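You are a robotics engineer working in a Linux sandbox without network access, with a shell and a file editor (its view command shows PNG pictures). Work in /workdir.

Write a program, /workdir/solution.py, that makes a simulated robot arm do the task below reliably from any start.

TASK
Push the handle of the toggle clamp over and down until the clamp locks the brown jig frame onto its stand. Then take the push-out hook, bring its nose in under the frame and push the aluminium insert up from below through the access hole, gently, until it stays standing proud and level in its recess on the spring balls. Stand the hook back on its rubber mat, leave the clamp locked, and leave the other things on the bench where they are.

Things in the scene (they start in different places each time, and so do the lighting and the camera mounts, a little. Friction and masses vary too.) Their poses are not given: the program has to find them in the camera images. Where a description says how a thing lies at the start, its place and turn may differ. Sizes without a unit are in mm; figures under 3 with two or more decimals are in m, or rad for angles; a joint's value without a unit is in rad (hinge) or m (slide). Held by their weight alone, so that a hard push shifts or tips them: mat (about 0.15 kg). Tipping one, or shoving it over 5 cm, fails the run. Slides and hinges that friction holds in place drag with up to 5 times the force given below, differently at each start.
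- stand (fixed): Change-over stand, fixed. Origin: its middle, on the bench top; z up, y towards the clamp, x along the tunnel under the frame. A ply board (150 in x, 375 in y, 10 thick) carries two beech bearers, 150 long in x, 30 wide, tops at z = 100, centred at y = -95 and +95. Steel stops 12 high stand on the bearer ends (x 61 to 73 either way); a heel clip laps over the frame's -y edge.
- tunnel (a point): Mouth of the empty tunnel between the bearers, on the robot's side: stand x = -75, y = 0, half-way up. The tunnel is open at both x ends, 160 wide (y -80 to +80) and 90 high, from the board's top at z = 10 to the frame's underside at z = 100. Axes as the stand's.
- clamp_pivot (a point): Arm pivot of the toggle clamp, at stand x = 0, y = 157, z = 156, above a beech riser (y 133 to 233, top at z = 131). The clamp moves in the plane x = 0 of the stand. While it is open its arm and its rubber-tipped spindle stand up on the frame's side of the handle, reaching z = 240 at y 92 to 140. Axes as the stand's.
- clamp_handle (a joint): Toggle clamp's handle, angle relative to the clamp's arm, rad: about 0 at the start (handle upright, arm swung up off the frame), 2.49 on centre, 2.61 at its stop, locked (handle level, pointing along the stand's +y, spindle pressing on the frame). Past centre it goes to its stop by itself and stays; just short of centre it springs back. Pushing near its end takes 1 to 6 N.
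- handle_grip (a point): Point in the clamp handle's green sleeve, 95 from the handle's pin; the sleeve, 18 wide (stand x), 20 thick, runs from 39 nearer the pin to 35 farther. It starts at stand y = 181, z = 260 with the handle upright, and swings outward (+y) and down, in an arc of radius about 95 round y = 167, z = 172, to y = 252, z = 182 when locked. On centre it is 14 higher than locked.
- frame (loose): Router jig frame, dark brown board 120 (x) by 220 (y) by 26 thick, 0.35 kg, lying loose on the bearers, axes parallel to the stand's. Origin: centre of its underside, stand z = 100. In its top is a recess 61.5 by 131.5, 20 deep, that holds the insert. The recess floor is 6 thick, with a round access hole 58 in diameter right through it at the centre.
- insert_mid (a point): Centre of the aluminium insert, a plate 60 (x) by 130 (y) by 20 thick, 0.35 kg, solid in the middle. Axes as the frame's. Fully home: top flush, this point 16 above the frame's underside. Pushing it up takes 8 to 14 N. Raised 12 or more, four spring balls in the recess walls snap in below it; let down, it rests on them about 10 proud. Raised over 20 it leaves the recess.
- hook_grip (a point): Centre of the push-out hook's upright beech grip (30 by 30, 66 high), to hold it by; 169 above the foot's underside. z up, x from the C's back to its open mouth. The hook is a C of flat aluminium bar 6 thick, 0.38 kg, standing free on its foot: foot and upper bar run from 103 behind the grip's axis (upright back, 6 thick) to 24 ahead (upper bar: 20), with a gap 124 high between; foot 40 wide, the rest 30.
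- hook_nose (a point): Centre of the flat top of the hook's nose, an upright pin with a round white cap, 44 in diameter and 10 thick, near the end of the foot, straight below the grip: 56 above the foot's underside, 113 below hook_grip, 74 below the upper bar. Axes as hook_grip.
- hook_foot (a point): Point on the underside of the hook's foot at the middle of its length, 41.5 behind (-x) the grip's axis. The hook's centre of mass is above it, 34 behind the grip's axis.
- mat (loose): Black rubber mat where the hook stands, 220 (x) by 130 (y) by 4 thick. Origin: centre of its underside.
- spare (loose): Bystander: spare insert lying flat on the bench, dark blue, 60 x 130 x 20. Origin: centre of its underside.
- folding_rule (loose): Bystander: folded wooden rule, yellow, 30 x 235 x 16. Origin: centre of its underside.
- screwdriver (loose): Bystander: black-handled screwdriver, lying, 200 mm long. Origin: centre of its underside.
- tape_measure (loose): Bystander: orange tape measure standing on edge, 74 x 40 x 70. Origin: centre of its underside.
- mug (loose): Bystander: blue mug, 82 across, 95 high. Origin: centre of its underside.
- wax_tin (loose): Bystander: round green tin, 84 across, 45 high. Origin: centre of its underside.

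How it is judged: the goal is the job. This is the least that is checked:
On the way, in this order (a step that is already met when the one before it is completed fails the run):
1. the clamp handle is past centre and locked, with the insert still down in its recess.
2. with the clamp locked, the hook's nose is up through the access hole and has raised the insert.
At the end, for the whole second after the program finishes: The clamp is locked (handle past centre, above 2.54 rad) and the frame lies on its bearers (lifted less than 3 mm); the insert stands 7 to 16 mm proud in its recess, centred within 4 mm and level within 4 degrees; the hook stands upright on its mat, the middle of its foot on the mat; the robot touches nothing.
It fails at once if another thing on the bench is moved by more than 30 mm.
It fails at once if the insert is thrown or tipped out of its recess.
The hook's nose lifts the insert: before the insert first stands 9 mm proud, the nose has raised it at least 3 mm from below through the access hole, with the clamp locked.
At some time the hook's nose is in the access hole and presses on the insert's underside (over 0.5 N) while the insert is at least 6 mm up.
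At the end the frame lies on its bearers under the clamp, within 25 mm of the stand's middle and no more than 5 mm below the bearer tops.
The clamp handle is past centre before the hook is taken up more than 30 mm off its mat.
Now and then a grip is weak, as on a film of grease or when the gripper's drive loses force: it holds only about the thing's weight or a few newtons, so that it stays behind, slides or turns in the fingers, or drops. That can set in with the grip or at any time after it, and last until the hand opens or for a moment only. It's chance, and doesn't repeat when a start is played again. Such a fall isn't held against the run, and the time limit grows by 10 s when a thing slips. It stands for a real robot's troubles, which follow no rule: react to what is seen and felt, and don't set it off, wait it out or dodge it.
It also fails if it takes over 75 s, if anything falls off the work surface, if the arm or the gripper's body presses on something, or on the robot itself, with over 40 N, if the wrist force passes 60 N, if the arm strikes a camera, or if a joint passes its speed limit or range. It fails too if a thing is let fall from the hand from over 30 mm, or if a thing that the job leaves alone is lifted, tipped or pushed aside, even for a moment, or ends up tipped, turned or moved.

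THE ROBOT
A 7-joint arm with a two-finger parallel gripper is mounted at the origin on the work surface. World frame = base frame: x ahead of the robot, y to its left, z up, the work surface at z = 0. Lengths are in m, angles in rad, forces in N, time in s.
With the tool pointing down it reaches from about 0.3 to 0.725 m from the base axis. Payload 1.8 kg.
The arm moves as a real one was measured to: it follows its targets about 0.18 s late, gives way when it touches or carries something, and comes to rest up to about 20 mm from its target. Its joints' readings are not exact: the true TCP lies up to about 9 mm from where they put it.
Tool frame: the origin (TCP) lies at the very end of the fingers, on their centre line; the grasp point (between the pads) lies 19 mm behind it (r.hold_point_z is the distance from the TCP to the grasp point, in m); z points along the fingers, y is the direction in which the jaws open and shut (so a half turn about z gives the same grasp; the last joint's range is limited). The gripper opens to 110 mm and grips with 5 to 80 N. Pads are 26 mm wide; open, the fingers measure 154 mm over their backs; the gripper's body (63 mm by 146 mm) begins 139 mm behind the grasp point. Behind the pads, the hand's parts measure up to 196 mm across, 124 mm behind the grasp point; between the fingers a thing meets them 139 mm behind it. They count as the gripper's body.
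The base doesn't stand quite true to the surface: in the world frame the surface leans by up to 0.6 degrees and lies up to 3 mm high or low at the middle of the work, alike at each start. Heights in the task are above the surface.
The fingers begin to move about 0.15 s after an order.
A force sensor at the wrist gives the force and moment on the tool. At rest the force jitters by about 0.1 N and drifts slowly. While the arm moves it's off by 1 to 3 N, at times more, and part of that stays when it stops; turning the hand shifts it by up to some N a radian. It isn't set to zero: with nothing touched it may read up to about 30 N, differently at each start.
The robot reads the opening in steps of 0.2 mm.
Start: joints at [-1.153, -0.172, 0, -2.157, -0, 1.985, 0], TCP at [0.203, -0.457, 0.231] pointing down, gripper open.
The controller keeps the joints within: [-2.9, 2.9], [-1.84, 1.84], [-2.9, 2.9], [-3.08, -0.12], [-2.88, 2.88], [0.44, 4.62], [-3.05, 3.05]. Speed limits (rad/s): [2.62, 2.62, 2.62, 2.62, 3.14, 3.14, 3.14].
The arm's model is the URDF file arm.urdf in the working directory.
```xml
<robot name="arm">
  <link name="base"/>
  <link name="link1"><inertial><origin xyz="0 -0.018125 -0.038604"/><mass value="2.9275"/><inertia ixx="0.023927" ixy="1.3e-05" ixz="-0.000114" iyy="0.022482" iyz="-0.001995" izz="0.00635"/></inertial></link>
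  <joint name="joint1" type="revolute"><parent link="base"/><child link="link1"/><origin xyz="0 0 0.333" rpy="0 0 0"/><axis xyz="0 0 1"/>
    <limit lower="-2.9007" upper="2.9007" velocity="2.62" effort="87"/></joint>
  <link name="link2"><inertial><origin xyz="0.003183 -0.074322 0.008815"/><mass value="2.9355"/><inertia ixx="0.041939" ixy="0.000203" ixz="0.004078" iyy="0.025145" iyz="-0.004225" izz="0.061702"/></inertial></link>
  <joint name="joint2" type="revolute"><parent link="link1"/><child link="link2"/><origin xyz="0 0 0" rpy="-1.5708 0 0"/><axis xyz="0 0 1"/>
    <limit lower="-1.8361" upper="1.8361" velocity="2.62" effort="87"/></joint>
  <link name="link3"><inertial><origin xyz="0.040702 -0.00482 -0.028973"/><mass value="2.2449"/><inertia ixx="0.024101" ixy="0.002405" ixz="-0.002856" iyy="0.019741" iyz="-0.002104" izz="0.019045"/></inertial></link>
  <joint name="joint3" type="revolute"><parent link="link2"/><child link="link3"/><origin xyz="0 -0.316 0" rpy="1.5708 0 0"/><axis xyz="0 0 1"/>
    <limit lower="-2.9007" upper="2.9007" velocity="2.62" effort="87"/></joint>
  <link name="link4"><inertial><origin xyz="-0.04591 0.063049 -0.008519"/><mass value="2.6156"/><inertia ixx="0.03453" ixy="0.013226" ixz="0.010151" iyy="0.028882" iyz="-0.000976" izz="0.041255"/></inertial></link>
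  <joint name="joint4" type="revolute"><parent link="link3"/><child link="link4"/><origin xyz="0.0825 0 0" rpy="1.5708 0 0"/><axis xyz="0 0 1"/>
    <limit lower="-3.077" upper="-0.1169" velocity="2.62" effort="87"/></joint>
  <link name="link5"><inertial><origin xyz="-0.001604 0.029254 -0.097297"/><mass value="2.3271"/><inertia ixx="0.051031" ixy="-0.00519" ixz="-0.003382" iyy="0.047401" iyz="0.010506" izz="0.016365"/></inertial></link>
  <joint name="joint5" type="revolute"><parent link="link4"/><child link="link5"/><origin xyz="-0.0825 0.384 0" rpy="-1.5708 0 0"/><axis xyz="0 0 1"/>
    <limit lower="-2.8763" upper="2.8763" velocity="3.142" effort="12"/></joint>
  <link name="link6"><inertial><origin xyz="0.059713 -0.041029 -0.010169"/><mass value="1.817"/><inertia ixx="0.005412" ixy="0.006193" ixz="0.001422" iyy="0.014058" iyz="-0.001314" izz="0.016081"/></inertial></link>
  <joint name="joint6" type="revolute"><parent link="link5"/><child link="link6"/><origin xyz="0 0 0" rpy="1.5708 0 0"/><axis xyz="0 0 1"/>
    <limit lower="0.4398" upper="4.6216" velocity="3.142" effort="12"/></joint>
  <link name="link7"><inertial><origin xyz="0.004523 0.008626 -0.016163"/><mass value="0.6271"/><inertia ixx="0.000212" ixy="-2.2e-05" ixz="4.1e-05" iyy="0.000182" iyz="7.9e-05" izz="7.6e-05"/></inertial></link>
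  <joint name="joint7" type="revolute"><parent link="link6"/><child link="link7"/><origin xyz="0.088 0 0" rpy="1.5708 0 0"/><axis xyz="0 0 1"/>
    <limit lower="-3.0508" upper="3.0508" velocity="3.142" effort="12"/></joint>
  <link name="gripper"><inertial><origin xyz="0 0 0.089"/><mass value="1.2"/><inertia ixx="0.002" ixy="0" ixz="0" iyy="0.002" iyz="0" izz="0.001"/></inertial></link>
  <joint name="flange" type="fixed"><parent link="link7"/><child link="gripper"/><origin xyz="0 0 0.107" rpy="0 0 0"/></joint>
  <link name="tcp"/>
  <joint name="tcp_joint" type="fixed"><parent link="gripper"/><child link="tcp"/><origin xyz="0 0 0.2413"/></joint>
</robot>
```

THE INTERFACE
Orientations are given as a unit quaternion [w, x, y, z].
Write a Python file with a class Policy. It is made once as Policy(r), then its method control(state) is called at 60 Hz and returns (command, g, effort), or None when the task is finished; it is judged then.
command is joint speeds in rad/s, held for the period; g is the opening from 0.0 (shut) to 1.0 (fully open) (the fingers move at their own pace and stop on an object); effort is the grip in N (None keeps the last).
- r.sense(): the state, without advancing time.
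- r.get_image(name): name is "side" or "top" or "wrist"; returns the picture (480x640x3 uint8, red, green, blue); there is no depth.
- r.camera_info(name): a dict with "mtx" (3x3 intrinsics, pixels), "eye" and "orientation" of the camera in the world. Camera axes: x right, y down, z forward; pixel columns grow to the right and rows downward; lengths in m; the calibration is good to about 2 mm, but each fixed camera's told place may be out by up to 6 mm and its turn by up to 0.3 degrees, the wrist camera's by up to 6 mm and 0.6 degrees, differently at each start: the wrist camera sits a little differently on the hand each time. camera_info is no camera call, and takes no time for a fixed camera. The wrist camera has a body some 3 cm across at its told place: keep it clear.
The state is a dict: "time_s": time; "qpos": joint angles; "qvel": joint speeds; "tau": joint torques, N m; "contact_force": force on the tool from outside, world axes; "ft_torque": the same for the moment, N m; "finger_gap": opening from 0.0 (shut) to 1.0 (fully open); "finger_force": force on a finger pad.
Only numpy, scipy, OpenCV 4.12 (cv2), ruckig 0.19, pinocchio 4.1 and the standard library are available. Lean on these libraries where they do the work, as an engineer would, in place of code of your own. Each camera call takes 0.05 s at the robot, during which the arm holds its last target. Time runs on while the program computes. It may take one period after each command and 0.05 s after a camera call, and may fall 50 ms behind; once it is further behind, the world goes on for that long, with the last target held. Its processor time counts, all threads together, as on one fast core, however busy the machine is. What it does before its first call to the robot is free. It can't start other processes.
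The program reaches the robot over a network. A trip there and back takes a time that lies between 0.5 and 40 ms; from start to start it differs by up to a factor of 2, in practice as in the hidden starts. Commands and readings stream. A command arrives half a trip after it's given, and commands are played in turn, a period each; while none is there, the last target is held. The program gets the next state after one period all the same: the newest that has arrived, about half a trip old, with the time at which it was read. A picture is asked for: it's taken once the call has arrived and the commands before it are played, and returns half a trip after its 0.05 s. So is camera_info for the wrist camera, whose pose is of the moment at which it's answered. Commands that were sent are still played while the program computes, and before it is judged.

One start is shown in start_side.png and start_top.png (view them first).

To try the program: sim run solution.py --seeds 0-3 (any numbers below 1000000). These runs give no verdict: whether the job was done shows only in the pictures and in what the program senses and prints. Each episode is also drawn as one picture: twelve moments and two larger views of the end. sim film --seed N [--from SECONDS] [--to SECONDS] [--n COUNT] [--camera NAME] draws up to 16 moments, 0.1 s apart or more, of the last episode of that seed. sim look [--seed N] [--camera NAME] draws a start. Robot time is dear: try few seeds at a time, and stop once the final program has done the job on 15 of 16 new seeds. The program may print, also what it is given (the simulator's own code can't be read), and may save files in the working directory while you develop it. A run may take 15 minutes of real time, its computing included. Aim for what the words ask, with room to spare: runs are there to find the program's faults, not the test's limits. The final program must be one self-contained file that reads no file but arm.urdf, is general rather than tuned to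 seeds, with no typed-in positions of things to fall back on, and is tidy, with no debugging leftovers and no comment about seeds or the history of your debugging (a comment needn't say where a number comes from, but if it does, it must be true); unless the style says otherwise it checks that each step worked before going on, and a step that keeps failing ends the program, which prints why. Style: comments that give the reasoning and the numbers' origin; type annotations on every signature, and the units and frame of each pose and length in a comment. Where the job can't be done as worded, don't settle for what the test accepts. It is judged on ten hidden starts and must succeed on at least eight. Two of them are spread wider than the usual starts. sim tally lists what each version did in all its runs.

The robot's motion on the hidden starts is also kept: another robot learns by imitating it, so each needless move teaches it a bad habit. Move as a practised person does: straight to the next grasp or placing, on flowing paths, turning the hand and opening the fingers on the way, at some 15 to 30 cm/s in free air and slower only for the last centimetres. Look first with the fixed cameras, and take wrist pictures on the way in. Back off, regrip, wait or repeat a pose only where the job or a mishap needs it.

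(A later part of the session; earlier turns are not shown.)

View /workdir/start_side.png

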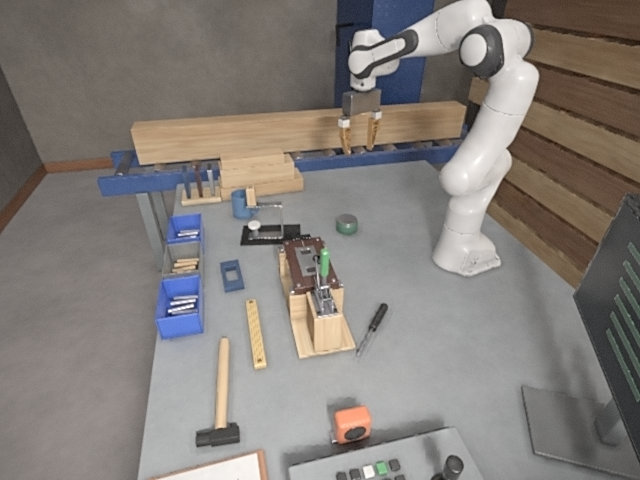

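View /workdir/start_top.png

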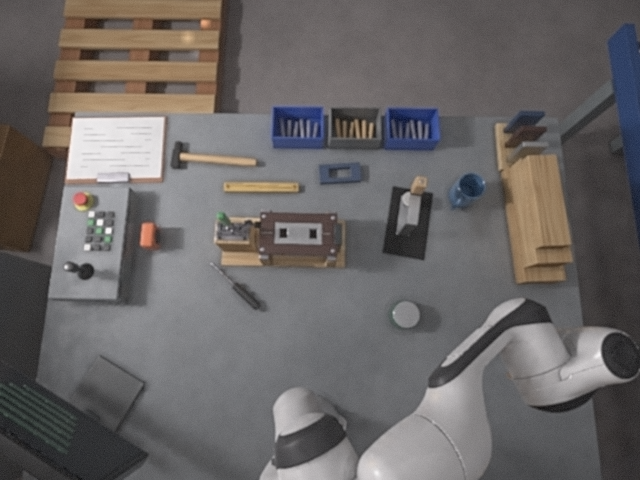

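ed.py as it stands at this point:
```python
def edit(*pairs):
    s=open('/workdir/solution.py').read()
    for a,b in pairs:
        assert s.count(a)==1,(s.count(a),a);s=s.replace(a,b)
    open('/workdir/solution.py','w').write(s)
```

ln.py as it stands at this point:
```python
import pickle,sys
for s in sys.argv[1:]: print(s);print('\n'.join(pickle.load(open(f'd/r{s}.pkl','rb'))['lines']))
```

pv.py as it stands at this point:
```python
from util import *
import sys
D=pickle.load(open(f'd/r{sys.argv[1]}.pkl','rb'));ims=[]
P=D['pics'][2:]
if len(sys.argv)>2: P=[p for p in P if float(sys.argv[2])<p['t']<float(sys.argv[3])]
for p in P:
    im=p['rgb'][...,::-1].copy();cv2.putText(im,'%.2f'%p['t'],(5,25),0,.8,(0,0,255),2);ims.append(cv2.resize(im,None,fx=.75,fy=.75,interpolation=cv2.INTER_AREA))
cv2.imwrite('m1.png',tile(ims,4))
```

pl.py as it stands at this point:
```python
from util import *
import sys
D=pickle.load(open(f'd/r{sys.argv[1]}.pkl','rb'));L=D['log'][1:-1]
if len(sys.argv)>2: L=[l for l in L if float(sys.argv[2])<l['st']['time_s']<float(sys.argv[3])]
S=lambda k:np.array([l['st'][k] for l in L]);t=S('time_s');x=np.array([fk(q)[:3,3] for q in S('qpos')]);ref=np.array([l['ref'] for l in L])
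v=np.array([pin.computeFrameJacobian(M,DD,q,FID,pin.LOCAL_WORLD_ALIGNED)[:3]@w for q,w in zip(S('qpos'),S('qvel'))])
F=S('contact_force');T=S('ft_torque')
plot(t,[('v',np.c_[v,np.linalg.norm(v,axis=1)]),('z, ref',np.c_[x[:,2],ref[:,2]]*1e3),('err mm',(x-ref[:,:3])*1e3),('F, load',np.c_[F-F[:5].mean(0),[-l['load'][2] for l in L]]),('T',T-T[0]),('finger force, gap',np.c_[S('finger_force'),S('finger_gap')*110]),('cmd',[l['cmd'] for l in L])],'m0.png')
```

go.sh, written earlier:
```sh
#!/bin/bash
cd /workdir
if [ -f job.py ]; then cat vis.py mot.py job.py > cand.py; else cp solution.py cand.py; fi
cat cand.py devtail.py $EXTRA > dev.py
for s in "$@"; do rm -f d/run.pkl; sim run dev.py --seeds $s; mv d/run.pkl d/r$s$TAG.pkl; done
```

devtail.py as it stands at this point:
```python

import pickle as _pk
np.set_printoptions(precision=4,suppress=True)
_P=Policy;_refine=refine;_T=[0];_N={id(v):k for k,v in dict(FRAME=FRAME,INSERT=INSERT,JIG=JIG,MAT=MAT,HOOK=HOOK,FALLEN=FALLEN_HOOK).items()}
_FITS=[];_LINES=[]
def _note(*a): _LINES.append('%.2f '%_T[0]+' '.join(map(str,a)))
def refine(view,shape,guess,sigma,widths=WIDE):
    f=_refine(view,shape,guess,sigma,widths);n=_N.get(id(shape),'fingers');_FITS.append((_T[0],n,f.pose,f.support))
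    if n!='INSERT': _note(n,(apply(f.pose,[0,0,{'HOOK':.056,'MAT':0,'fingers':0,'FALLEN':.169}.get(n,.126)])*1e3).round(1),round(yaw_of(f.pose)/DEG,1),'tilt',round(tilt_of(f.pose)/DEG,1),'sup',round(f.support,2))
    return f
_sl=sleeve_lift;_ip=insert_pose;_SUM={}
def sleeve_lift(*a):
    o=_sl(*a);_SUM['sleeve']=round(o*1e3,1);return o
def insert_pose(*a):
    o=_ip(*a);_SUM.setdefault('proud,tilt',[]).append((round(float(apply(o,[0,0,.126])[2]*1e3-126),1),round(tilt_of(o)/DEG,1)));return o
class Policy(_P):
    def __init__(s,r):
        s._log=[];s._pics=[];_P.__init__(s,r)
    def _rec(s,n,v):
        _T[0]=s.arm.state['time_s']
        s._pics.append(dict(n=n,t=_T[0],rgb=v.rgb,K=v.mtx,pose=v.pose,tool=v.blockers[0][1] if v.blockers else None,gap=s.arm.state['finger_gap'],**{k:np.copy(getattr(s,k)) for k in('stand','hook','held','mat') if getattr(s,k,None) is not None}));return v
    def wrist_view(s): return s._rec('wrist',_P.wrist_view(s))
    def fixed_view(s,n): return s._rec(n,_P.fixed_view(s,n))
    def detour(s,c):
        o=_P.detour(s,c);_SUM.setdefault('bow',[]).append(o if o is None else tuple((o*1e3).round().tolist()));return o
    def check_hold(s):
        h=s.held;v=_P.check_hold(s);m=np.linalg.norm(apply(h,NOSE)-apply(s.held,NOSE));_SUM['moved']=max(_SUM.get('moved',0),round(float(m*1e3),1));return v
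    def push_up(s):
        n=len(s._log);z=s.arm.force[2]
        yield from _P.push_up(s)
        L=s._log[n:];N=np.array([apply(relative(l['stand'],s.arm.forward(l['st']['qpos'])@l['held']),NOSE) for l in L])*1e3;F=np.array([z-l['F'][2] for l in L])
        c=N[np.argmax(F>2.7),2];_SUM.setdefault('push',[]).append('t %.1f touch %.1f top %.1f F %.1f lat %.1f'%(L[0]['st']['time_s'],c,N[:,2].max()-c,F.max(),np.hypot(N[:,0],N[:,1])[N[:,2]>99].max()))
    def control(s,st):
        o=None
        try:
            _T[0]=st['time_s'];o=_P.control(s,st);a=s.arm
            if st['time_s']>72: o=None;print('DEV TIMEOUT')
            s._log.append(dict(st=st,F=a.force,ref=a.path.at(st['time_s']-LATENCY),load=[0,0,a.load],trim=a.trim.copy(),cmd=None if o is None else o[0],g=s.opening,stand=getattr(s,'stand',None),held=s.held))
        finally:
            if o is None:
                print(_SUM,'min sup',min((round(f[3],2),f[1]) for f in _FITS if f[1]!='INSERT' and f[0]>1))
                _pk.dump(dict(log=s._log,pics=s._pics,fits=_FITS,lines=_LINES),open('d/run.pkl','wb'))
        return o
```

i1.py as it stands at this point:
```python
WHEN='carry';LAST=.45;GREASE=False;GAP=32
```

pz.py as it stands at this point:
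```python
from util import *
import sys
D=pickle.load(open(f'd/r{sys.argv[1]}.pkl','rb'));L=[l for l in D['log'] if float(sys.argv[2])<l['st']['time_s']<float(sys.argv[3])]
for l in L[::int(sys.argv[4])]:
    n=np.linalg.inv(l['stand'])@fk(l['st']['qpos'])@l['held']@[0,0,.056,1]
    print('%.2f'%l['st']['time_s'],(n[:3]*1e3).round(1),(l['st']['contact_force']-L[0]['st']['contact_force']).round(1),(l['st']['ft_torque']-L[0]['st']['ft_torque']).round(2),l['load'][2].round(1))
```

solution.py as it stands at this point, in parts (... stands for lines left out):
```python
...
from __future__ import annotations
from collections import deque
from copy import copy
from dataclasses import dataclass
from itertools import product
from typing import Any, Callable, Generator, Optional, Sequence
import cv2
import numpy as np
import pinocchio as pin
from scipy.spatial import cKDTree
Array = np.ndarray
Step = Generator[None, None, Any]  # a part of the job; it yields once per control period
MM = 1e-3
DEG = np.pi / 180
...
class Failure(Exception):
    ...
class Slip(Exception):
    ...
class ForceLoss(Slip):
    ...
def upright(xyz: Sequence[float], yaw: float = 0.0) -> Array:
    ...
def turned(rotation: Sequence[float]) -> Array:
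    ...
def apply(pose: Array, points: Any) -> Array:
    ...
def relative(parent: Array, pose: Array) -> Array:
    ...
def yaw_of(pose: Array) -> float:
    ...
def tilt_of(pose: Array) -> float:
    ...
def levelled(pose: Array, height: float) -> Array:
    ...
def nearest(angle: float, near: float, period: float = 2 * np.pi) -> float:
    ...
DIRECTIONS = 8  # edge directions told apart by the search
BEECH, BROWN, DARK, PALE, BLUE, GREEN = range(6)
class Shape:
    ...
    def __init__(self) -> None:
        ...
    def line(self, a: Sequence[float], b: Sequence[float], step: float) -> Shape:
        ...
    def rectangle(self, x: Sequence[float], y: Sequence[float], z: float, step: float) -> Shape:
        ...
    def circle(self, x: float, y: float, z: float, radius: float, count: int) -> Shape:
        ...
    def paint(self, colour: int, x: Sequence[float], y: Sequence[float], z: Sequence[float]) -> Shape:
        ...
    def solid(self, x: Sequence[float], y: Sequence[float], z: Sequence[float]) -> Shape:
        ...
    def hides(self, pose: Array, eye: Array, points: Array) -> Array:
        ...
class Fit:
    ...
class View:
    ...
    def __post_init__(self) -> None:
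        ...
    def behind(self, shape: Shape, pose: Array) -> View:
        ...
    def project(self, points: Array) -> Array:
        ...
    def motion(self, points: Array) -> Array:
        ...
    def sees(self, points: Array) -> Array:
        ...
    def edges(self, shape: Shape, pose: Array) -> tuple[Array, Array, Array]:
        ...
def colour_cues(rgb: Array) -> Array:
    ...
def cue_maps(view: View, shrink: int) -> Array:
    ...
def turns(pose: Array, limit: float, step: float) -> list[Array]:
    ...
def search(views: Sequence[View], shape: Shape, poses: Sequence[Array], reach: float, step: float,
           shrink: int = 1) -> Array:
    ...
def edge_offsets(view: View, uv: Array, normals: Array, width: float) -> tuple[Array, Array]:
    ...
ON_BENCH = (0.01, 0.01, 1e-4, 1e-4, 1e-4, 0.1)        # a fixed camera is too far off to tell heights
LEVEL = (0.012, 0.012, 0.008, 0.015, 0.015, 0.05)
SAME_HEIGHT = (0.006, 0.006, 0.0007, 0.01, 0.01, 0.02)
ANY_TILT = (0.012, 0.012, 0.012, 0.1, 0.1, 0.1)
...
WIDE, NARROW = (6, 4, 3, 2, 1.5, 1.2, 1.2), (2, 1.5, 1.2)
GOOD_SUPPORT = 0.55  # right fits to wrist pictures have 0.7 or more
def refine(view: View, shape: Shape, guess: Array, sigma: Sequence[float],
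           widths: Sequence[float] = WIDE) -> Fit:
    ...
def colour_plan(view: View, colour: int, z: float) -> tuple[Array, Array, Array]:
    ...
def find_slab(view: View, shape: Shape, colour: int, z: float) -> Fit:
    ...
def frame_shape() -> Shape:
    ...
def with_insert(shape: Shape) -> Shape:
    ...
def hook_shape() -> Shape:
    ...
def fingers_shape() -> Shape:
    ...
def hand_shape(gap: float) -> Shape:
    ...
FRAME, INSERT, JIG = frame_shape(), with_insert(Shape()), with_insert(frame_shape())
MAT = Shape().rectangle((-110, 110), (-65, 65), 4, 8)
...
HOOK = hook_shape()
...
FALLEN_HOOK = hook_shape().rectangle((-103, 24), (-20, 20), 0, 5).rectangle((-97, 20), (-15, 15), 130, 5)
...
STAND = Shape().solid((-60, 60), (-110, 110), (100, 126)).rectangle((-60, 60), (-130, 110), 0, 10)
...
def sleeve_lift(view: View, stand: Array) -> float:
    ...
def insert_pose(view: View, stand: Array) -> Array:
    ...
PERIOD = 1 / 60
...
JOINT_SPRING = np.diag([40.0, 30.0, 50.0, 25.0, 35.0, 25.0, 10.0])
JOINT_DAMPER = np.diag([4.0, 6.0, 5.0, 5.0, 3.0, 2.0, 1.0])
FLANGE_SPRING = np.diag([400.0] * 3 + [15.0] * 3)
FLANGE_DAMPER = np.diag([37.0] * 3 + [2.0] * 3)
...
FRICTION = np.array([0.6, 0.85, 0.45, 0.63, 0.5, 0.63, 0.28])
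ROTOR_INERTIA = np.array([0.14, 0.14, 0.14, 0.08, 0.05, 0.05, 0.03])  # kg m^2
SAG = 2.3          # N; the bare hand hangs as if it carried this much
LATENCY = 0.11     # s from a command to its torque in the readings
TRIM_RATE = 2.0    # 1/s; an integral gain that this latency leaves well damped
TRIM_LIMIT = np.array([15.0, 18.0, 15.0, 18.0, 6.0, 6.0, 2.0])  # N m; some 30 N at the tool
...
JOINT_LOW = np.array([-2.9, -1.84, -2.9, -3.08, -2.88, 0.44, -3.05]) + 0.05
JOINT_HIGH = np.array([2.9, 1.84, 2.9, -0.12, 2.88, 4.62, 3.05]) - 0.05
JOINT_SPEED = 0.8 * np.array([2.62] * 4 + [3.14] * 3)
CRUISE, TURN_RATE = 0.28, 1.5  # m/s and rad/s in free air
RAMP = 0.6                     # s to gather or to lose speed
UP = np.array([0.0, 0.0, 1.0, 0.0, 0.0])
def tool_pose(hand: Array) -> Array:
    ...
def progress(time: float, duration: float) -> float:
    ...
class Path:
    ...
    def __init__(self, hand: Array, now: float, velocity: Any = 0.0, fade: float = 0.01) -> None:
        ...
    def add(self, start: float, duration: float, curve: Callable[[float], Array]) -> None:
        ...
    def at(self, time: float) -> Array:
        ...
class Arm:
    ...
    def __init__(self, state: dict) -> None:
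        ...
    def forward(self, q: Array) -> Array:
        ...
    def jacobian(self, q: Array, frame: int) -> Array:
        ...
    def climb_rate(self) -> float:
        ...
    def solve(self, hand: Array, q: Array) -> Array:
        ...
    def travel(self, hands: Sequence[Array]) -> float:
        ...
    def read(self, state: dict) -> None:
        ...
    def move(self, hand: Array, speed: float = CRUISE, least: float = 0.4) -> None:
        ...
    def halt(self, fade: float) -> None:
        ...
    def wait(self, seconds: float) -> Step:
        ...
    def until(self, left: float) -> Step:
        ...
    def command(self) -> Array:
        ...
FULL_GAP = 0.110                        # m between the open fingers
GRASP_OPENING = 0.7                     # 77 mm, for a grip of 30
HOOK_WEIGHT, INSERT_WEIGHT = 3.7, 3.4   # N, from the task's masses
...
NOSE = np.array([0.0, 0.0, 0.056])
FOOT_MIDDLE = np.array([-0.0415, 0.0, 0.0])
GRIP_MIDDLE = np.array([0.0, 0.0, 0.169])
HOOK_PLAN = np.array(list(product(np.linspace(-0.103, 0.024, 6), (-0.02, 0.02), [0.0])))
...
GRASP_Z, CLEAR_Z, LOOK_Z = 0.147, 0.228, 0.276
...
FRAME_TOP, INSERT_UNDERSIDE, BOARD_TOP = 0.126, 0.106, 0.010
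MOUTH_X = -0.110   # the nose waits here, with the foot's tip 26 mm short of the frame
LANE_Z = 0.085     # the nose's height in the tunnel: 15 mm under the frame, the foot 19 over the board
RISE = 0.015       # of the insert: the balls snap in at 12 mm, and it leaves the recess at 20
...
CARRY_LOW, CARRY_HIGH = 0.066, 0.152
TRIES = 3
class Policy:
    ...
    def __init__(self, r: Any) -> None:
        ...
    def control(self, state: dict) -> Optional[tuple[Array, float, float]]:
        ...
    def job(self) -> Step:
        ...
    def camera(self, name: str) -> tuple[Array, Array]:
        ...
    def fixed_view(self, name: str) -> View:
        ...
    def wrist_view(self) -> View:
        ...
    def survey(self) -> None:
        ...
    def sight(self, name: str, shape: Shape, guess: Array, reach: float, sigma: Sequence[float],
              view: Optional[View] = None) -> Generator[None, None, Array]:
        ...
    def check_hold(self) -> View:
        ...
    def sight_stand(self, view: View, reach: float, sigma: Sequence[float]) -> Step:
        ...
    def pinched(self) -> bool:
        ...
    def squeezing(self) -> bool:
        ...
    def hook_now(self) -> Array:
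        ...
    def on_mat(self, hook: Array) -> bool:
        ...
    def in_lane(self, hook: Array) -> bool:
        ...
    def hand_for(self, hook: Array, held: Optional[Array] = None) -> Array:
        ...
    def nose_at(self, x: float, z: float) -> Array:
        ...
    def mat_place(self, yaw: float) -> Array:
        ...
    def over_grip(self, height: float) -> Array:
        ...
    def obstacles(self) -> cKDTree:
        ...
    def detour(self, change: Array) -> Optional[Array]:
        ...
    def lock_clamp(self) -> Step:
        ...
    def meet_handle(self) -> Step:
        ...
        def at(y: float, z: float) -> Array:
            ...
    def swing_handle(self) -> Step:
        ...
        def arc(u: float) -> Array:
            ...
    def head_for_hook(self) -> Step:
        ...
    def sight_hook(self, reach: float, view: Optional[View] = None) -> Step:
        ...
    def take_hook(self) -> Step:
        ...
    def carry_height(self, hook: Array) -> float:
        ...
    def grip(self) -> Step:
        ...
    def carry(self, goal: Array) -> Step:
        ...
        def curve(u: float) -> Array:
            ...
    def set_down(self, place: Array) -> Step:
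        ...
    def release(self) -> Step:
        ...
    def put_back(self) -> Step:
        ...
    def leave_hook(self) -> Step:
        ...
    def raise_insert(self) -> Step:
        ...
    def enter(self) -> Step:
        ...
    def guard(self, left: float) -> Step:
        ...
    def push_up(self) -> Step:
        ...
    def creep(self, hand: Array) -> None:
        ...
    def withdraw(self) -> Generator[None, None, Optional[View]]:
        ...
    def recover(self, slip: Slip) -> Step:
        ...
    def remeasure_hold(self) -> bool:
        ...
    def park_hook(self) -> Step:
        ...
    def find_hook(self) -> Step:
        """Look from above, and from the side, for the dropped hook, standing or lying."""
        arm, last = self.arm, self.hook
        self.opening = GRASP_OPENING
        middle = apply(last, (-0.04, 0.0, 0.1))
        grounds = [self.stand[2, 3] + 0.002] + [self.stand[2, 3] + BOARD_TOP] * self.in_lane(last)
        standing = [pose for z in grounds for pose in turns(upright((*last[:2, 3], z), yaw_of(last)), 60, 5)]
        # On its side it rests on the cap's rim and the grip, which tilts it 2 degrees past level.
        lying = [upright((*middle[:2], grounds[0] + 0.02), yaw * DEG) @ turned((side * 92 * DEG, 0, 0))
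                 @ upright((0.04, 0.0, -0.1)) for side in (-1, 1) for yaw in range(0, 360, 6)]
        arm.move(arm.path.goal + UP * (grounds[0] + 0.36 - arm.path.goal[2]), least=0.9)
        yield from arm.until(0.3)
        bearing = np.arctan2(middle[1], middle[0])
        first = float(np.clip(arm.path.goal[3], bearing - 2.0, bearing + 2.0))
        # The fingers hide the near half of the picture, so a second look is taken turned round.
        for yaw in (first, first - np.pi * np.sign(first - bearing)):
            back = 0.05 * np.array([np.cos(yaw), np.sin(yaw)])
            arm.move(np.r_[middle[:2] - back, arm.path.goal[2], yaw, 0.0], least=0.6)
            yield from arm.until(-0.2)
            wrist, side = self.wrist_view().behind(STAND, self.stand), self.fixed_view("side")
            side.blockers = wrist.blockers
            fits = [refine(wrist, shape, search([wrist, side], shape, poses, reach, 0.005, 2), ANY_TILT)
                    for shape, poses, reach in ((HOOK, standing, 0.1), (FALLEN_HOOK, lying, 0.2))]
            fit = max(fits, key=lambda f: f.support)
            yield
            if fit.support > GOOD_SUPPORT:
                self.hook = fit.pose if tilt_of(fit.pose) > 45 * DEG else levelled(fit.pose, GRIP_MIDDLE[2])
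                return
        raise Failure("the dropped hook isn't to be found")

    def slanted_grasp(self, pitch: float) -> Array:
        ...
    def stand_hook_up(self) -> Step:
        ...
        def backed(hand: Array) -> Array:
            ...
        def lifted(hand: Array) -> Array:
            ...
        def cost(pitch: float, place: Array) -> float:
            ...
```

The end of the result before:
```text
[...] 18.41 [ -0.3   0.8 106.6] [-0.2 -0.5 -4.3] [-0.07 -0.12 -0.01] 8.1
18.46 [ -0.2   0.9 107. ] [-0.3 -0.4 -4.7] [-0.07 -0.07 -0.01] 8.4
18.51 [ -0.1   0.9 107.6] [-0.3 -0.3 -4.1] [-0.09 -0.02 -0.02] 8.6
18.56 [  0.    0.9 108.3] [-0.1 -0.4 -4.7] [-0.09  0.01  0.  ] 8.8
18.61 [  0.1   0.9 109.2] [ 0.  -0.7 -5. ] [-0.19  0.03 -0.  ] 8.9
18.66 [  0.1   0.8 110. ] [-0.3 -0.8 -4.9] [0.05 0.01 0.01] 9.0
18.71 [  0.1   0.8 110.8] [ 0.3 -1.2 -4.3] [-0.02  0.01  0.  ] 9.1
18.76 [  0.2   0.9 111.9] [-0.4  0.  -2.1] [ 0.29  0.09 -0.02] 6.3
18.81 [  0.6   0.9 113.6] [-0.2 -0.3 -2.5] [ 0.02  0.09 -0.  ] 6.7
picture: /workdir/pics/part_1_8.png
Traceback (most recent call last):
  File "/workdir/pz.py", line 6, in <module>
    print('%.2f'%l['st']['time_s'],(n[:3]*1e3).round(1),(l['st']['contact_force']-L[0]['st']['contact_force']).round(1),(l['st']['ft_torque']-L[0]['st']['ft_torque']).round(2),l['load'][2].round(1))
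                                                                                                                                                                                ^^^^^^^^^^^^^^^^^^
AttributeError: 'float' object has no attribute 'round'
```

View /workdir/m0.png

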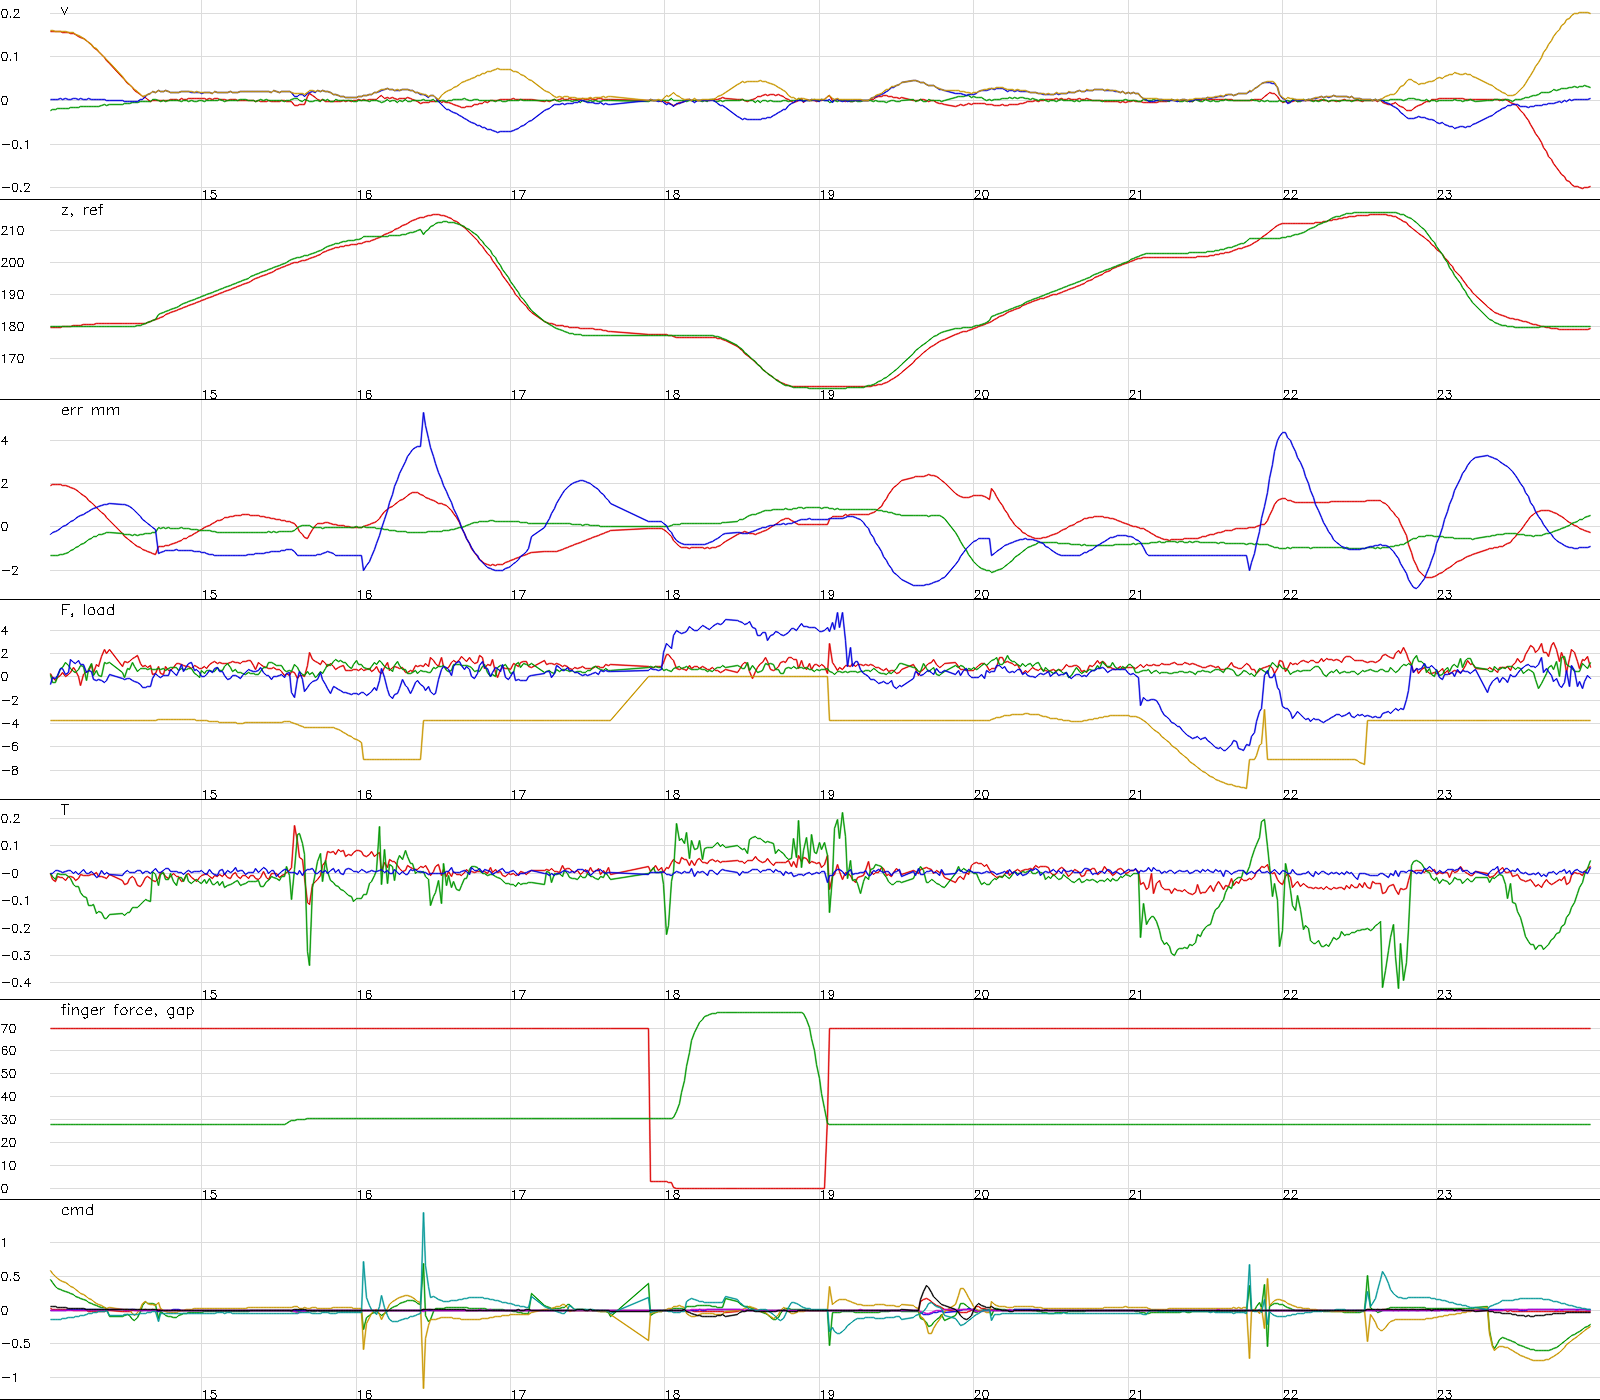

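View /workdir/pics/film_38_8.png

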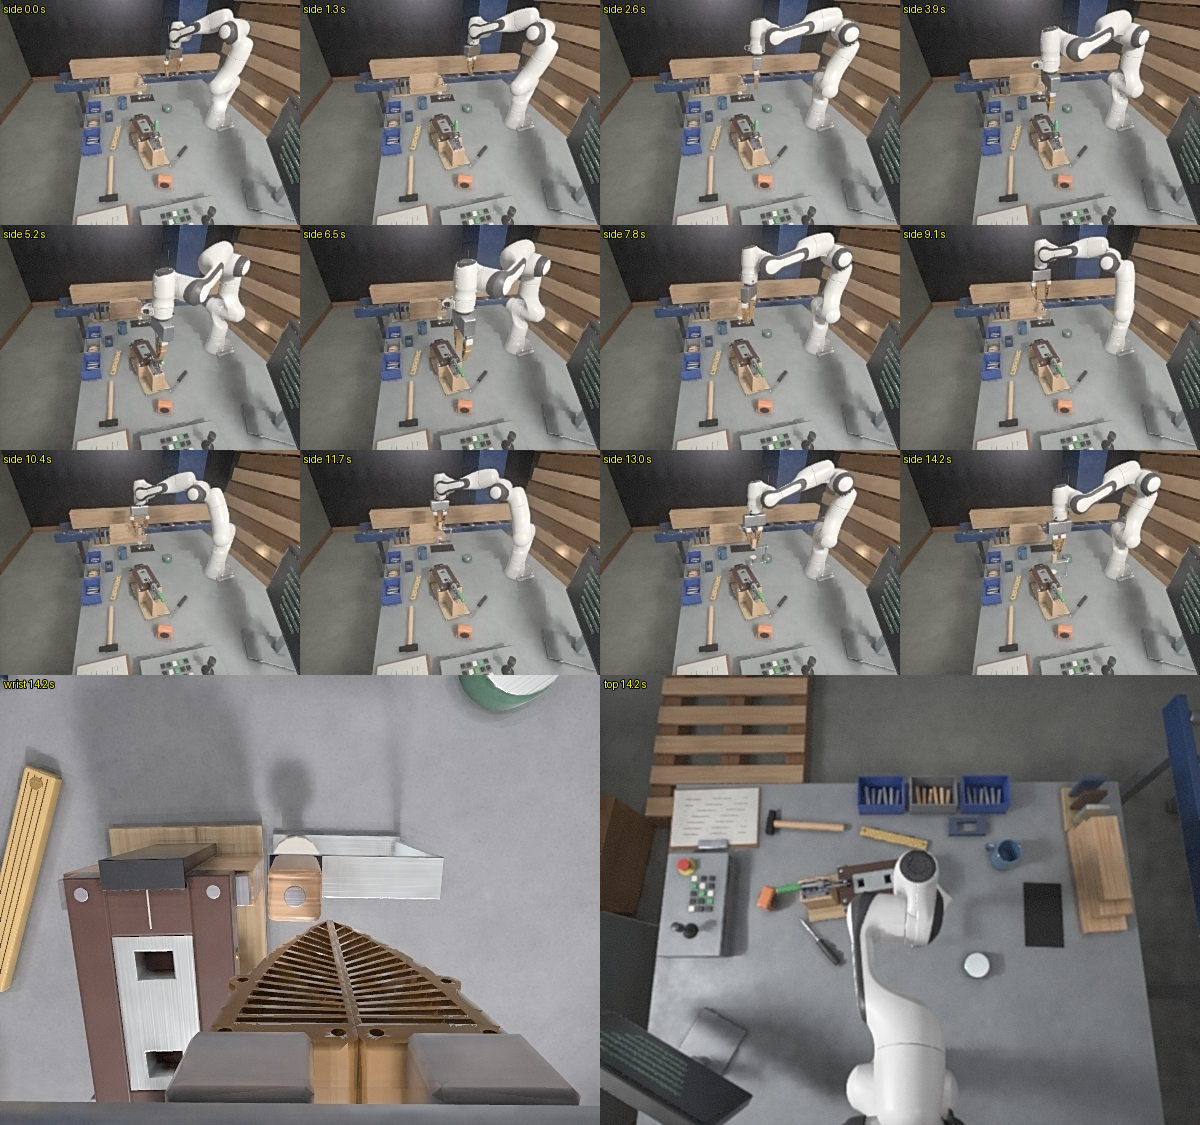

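```bash
cd /workdir; python3 - <<'E'
from ed import edit
edit(("[self.stand[2, 3] + 0.002] + [self.stand[2, 3] + BOARD_TOP] * self.in_lane(last)","self.stand[2, 3] + np.array([0.002, BOARD_TOP] if self.in_lane(last) else [0.002])"))
s=open('devtail.py').read()
s=s.replace("relative(l['stand'],s.arm","relative(L[0]['stand'],s.arm");open('devtail.py','w').write(s)
E
sed -i "s/l\['load'\]\[2\].round(1)/round(l['load'][2],1)/" pz.py
cat > inj2.py <<'E'

# development only: tip the hook over and let it fall
_Q=Policy
class Policy(_Q):
    did=False;fake=False
    def carry(s,goal):
        if not s.did and s.raised==BACK:
            s.did=True;a=s.arm
            yield from a.until(0)
            h=a.path.goal.copy();h[:2]=apply(s.stand,[*SPOT,0])[:2];h[2]=.22;h[3]+=TURN*DEG;a.move(h);yield from a.until(0)
            h[4]=PITCH*DEG;h[2]=.17;a.move(h);yield from a.until(0)
            s.firm=False;s.fake=True;yield from a.wait(.7);s.fake=False;s.held0=s.held;print('dropped',a.clock)
            yield from a.wait(3)
        yield from _Q.carry(s,goal)
    def control(s,st):
        o=_Q.control(s,st)
        return (o[0],.4,o[2]) if o is not None and s.fake else o
E
echo "WHEN='carry';LAST=.45;GREASE=False;GAP=32" > i1.py; EXTRA="inj.py i1.py" TAG=a ./go.sh 8
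echo "BACK=False;SPOT=(-.13,-.14);TURN=0;PITCH=25" > i1.py; EXTRA="inj2.py i1.py" TAG=a ./go.sh 12; python3 ln.py 12a;python3 pv.py 12a 11 40
```

View /workdir/m1.png

```text
seed 8: ran (33.1 s, 2.68 s of it while the program computed)
  peaks (forces smoothed over 0.04 s; joint_speed as a share of its limit): {'wrist_N': 9.82, 'joint_speed': 0.46}
  printed:
    inject 13.0583
    Recovering: the grip has lost its force.
    Recovering: the fingers have closed on nothing.
    Done: the clamp is locked, the insert stands proud, the hook is on its mat.
    {'sleeve': -3.2, 'moved': 2.4, 'bow': [(-15.0, 0.0), (0.0, -15.0), (-15.0, 0.0)], 'push': ['t 22.6 touch 105.0 top 14.6 F 5.5 lat 3.3'], 'proud,tilt': [(10.4, 0.5)]} min sup (0.33, 'FALLEN')
seed 8 drawn, picture: /workdir/pics/film_39_8.png
1 run
seed 12: ran (39.85 s, 0.97 s of it while the program computed)
  peaks (forces smoothed over 0.04 s; joint_speed as a share of its limit): {'wrist_N': 20.11, 'joint_speed': 0.69}
  printed:
    dropped 14.700033333332376
    Recovering: the hook has moved in the fingers.
    Recovering: the hook has moved in the fingers.
    Done: the clamp is locked, the insert stands proud, the hook is on its mat.
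    {'sleeve': -2.4, 'moved': 2.6, 'bow': [(-105.0, -120.0), (-75.0, 0.0)], 'push': ['t 29.1 touch 105.8 top 14.6 F 6.8 lat 3.9'], 'proud,tilt': [(9.3, 0.3)]} min sup (0.26, 'HOOK')
seed 12 drawn, picture: /workdir/pics/film_40_12.png
1 run
12a
0.12 JIG [528. 101. 126.] -9.5 tilt 0.0 sup 0.96
0.12 MAT [ 467.1 -398.7   -0. ] -1.7 tilt 0.0 sup 0.98
0.12 HOOK [ 420.6 -394.6   60. ] -173.5 tilt 0.0 sup 0.87
0.12 JIG [529.5  94.  126. ] -9.5 tilt 0.0 sup 0.95
0.12 fingers [ 2.1 -0.9 -3.6] 0.0 tilt 0.1 sup 0.97
3.67 JIG [534.   93.2 127.8] -9.7 tilt 0.3 sup 0.96
9.33 HOOK [ 421.4 -409.    66.7] -174.0 tilt 1.2 sup 0.86
9.33 MAT [ 469.7 -414.7    6.4] -2.1 tilt 0.1 sup 0.97
10.00 HOOK [ 421.6 -407.8   65.6] -173.8 tilt 1.1 sup 0.83
11.15 HOOK [ 423.2 -407.9   90.3] -173.9 tilt 1.3 sup 0.88
20.74 HOOK [426.1 111.9 100.5] -10.1 tilt 1.2 sup 0.26
21.26 HOOK [429.9 108.5  77.3] -10.7 tilt 2.5 sup 0.43
22.70 HOOK [430.3 109.2  66.5] -13.2 tilt 0.7 sup 0.72
23.87 HOOK [433.2 111.   71.7] -12.9 tilt 1.4 sup 0.45
24.38 HOOK [431.4 112.   80.3] -13.6 tilt 1.7 sup 0.84
25.98 HOOK [425.  110.9  59.8] -12.8 tilt 1.3 sup 0.72
27.14 HOOK [428.8 112.1  71.7] -13.3 tilt 0.7 sup 0.82
27.65 HOOK [426.1 111.3  86.2] -11.5 tilt 0.8 sup 0.78
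27.65 JIG [535.5  91.4 129.2] -9.2 tilt 0.2 sup 0.9
28.87 HOOK [523.6  93.1  88.6] -8.7 tilt 0.8 sup 0.89
28.87 JIG [535.3  90.9 129.2] -9.3 tilt 0.0 sup 0.74
32.69 HOOK [534.8  90.9  96.2] -9.1 tilt 1.0 sup 0.91
33.66 HOOK [437.  106.1  88.2] -9.2 tilt 1.0 sup 0.79
33.66 FRAME [535.1  90.8 128.9] -9.4 tilt 0.1 sup 0.95
36.77 HOOK [ 508.6 -412.9  100.4] -2.6 tilt 0.8 sup 0.82
38.45 HOOK [ 510.2 -417.2   67. ] -2.4 tilt 1.4 sup 0.87
```

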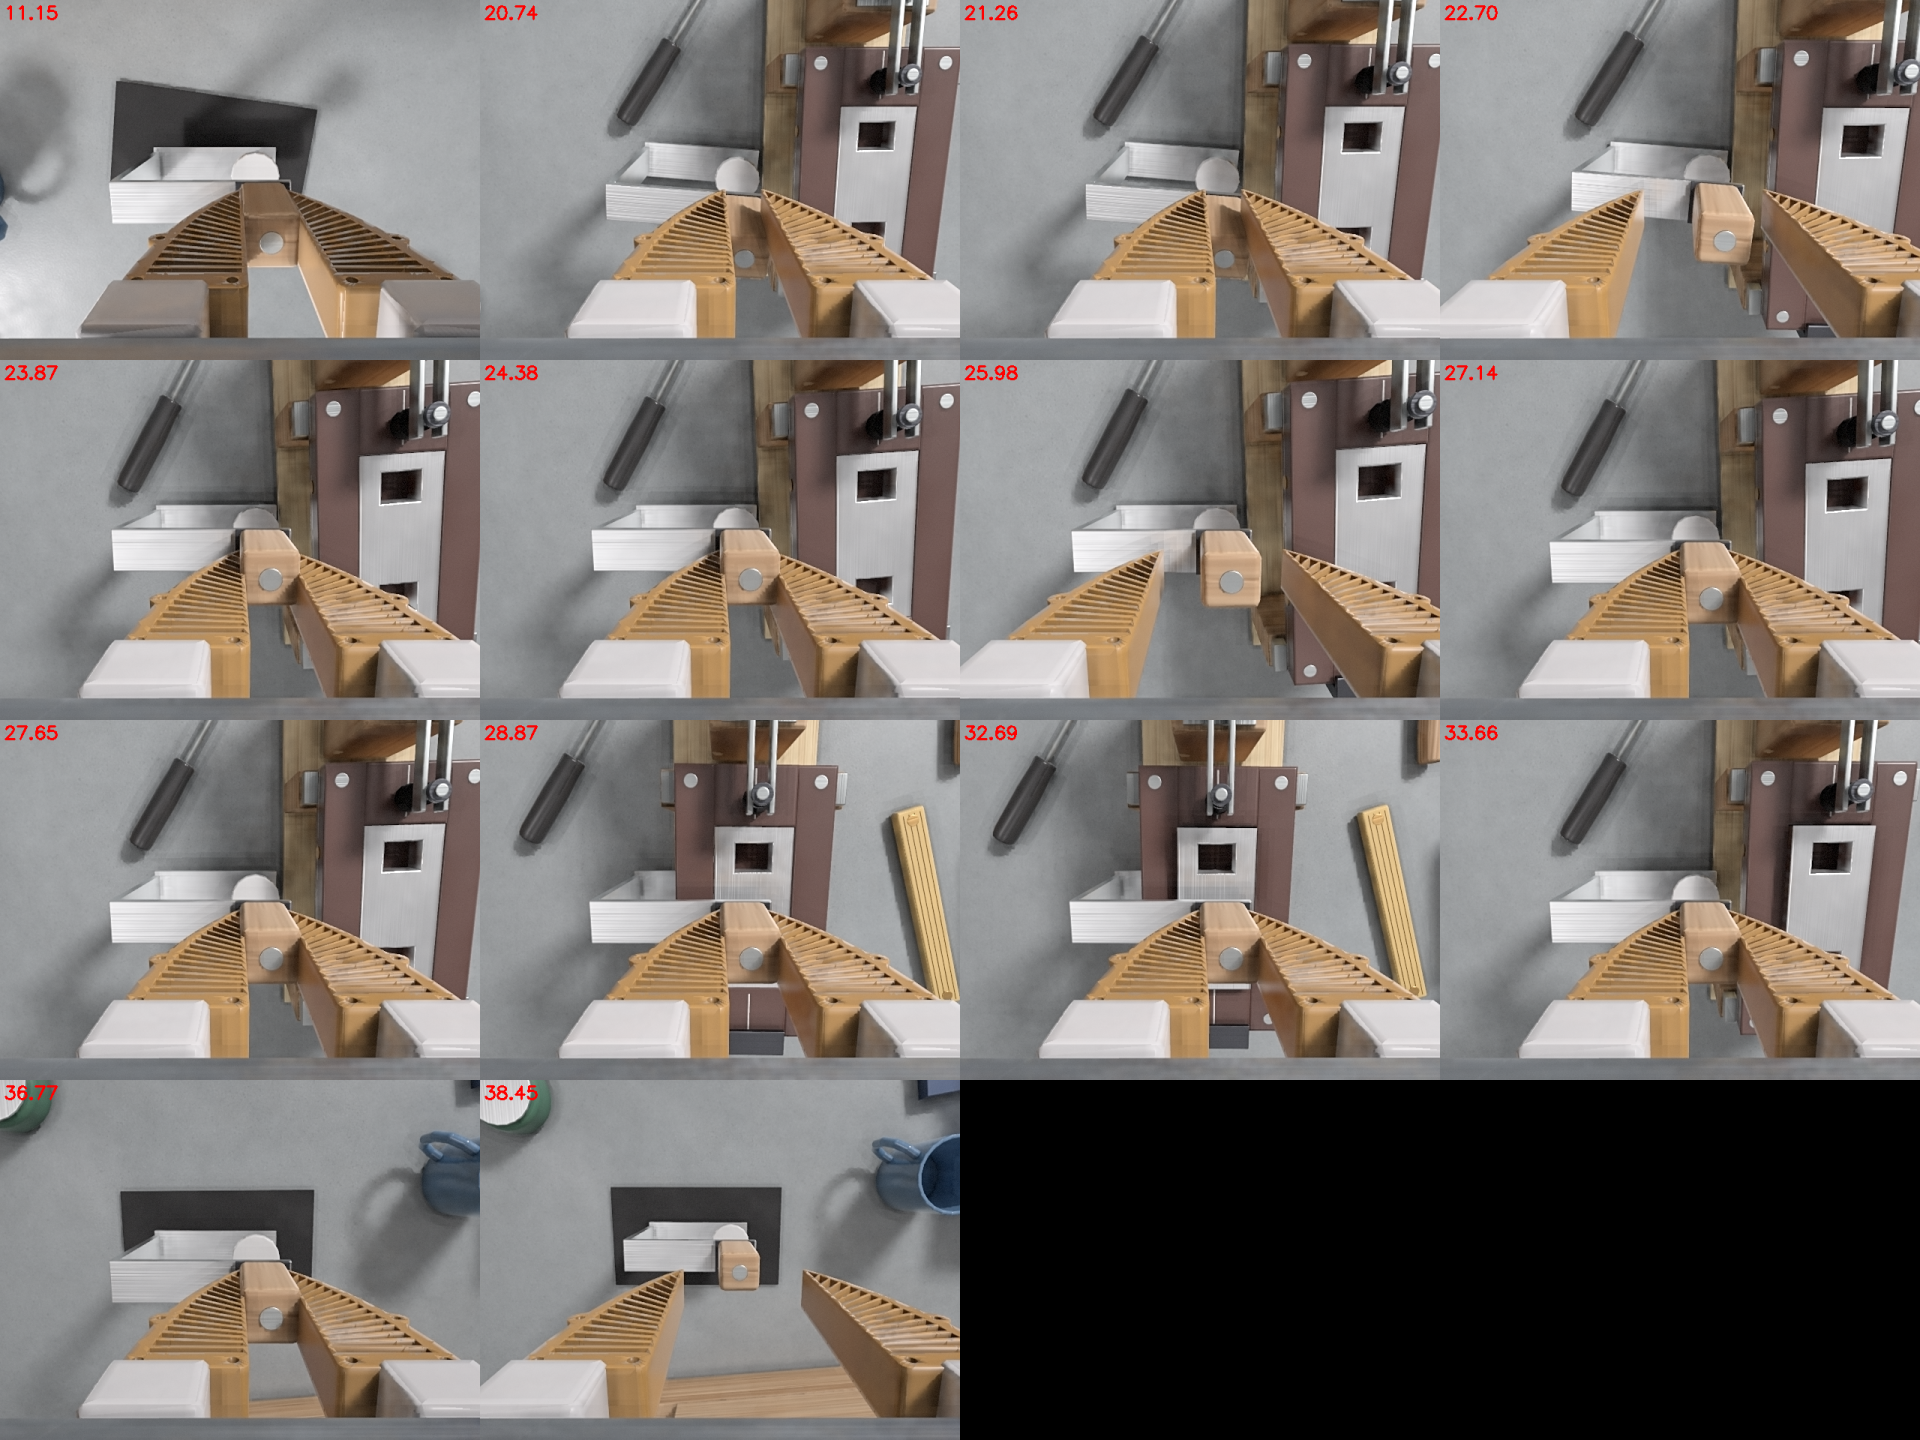

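```bash
cd /workdir; python3 pl.py 12a 19 30
```

View /workdir/m0.png

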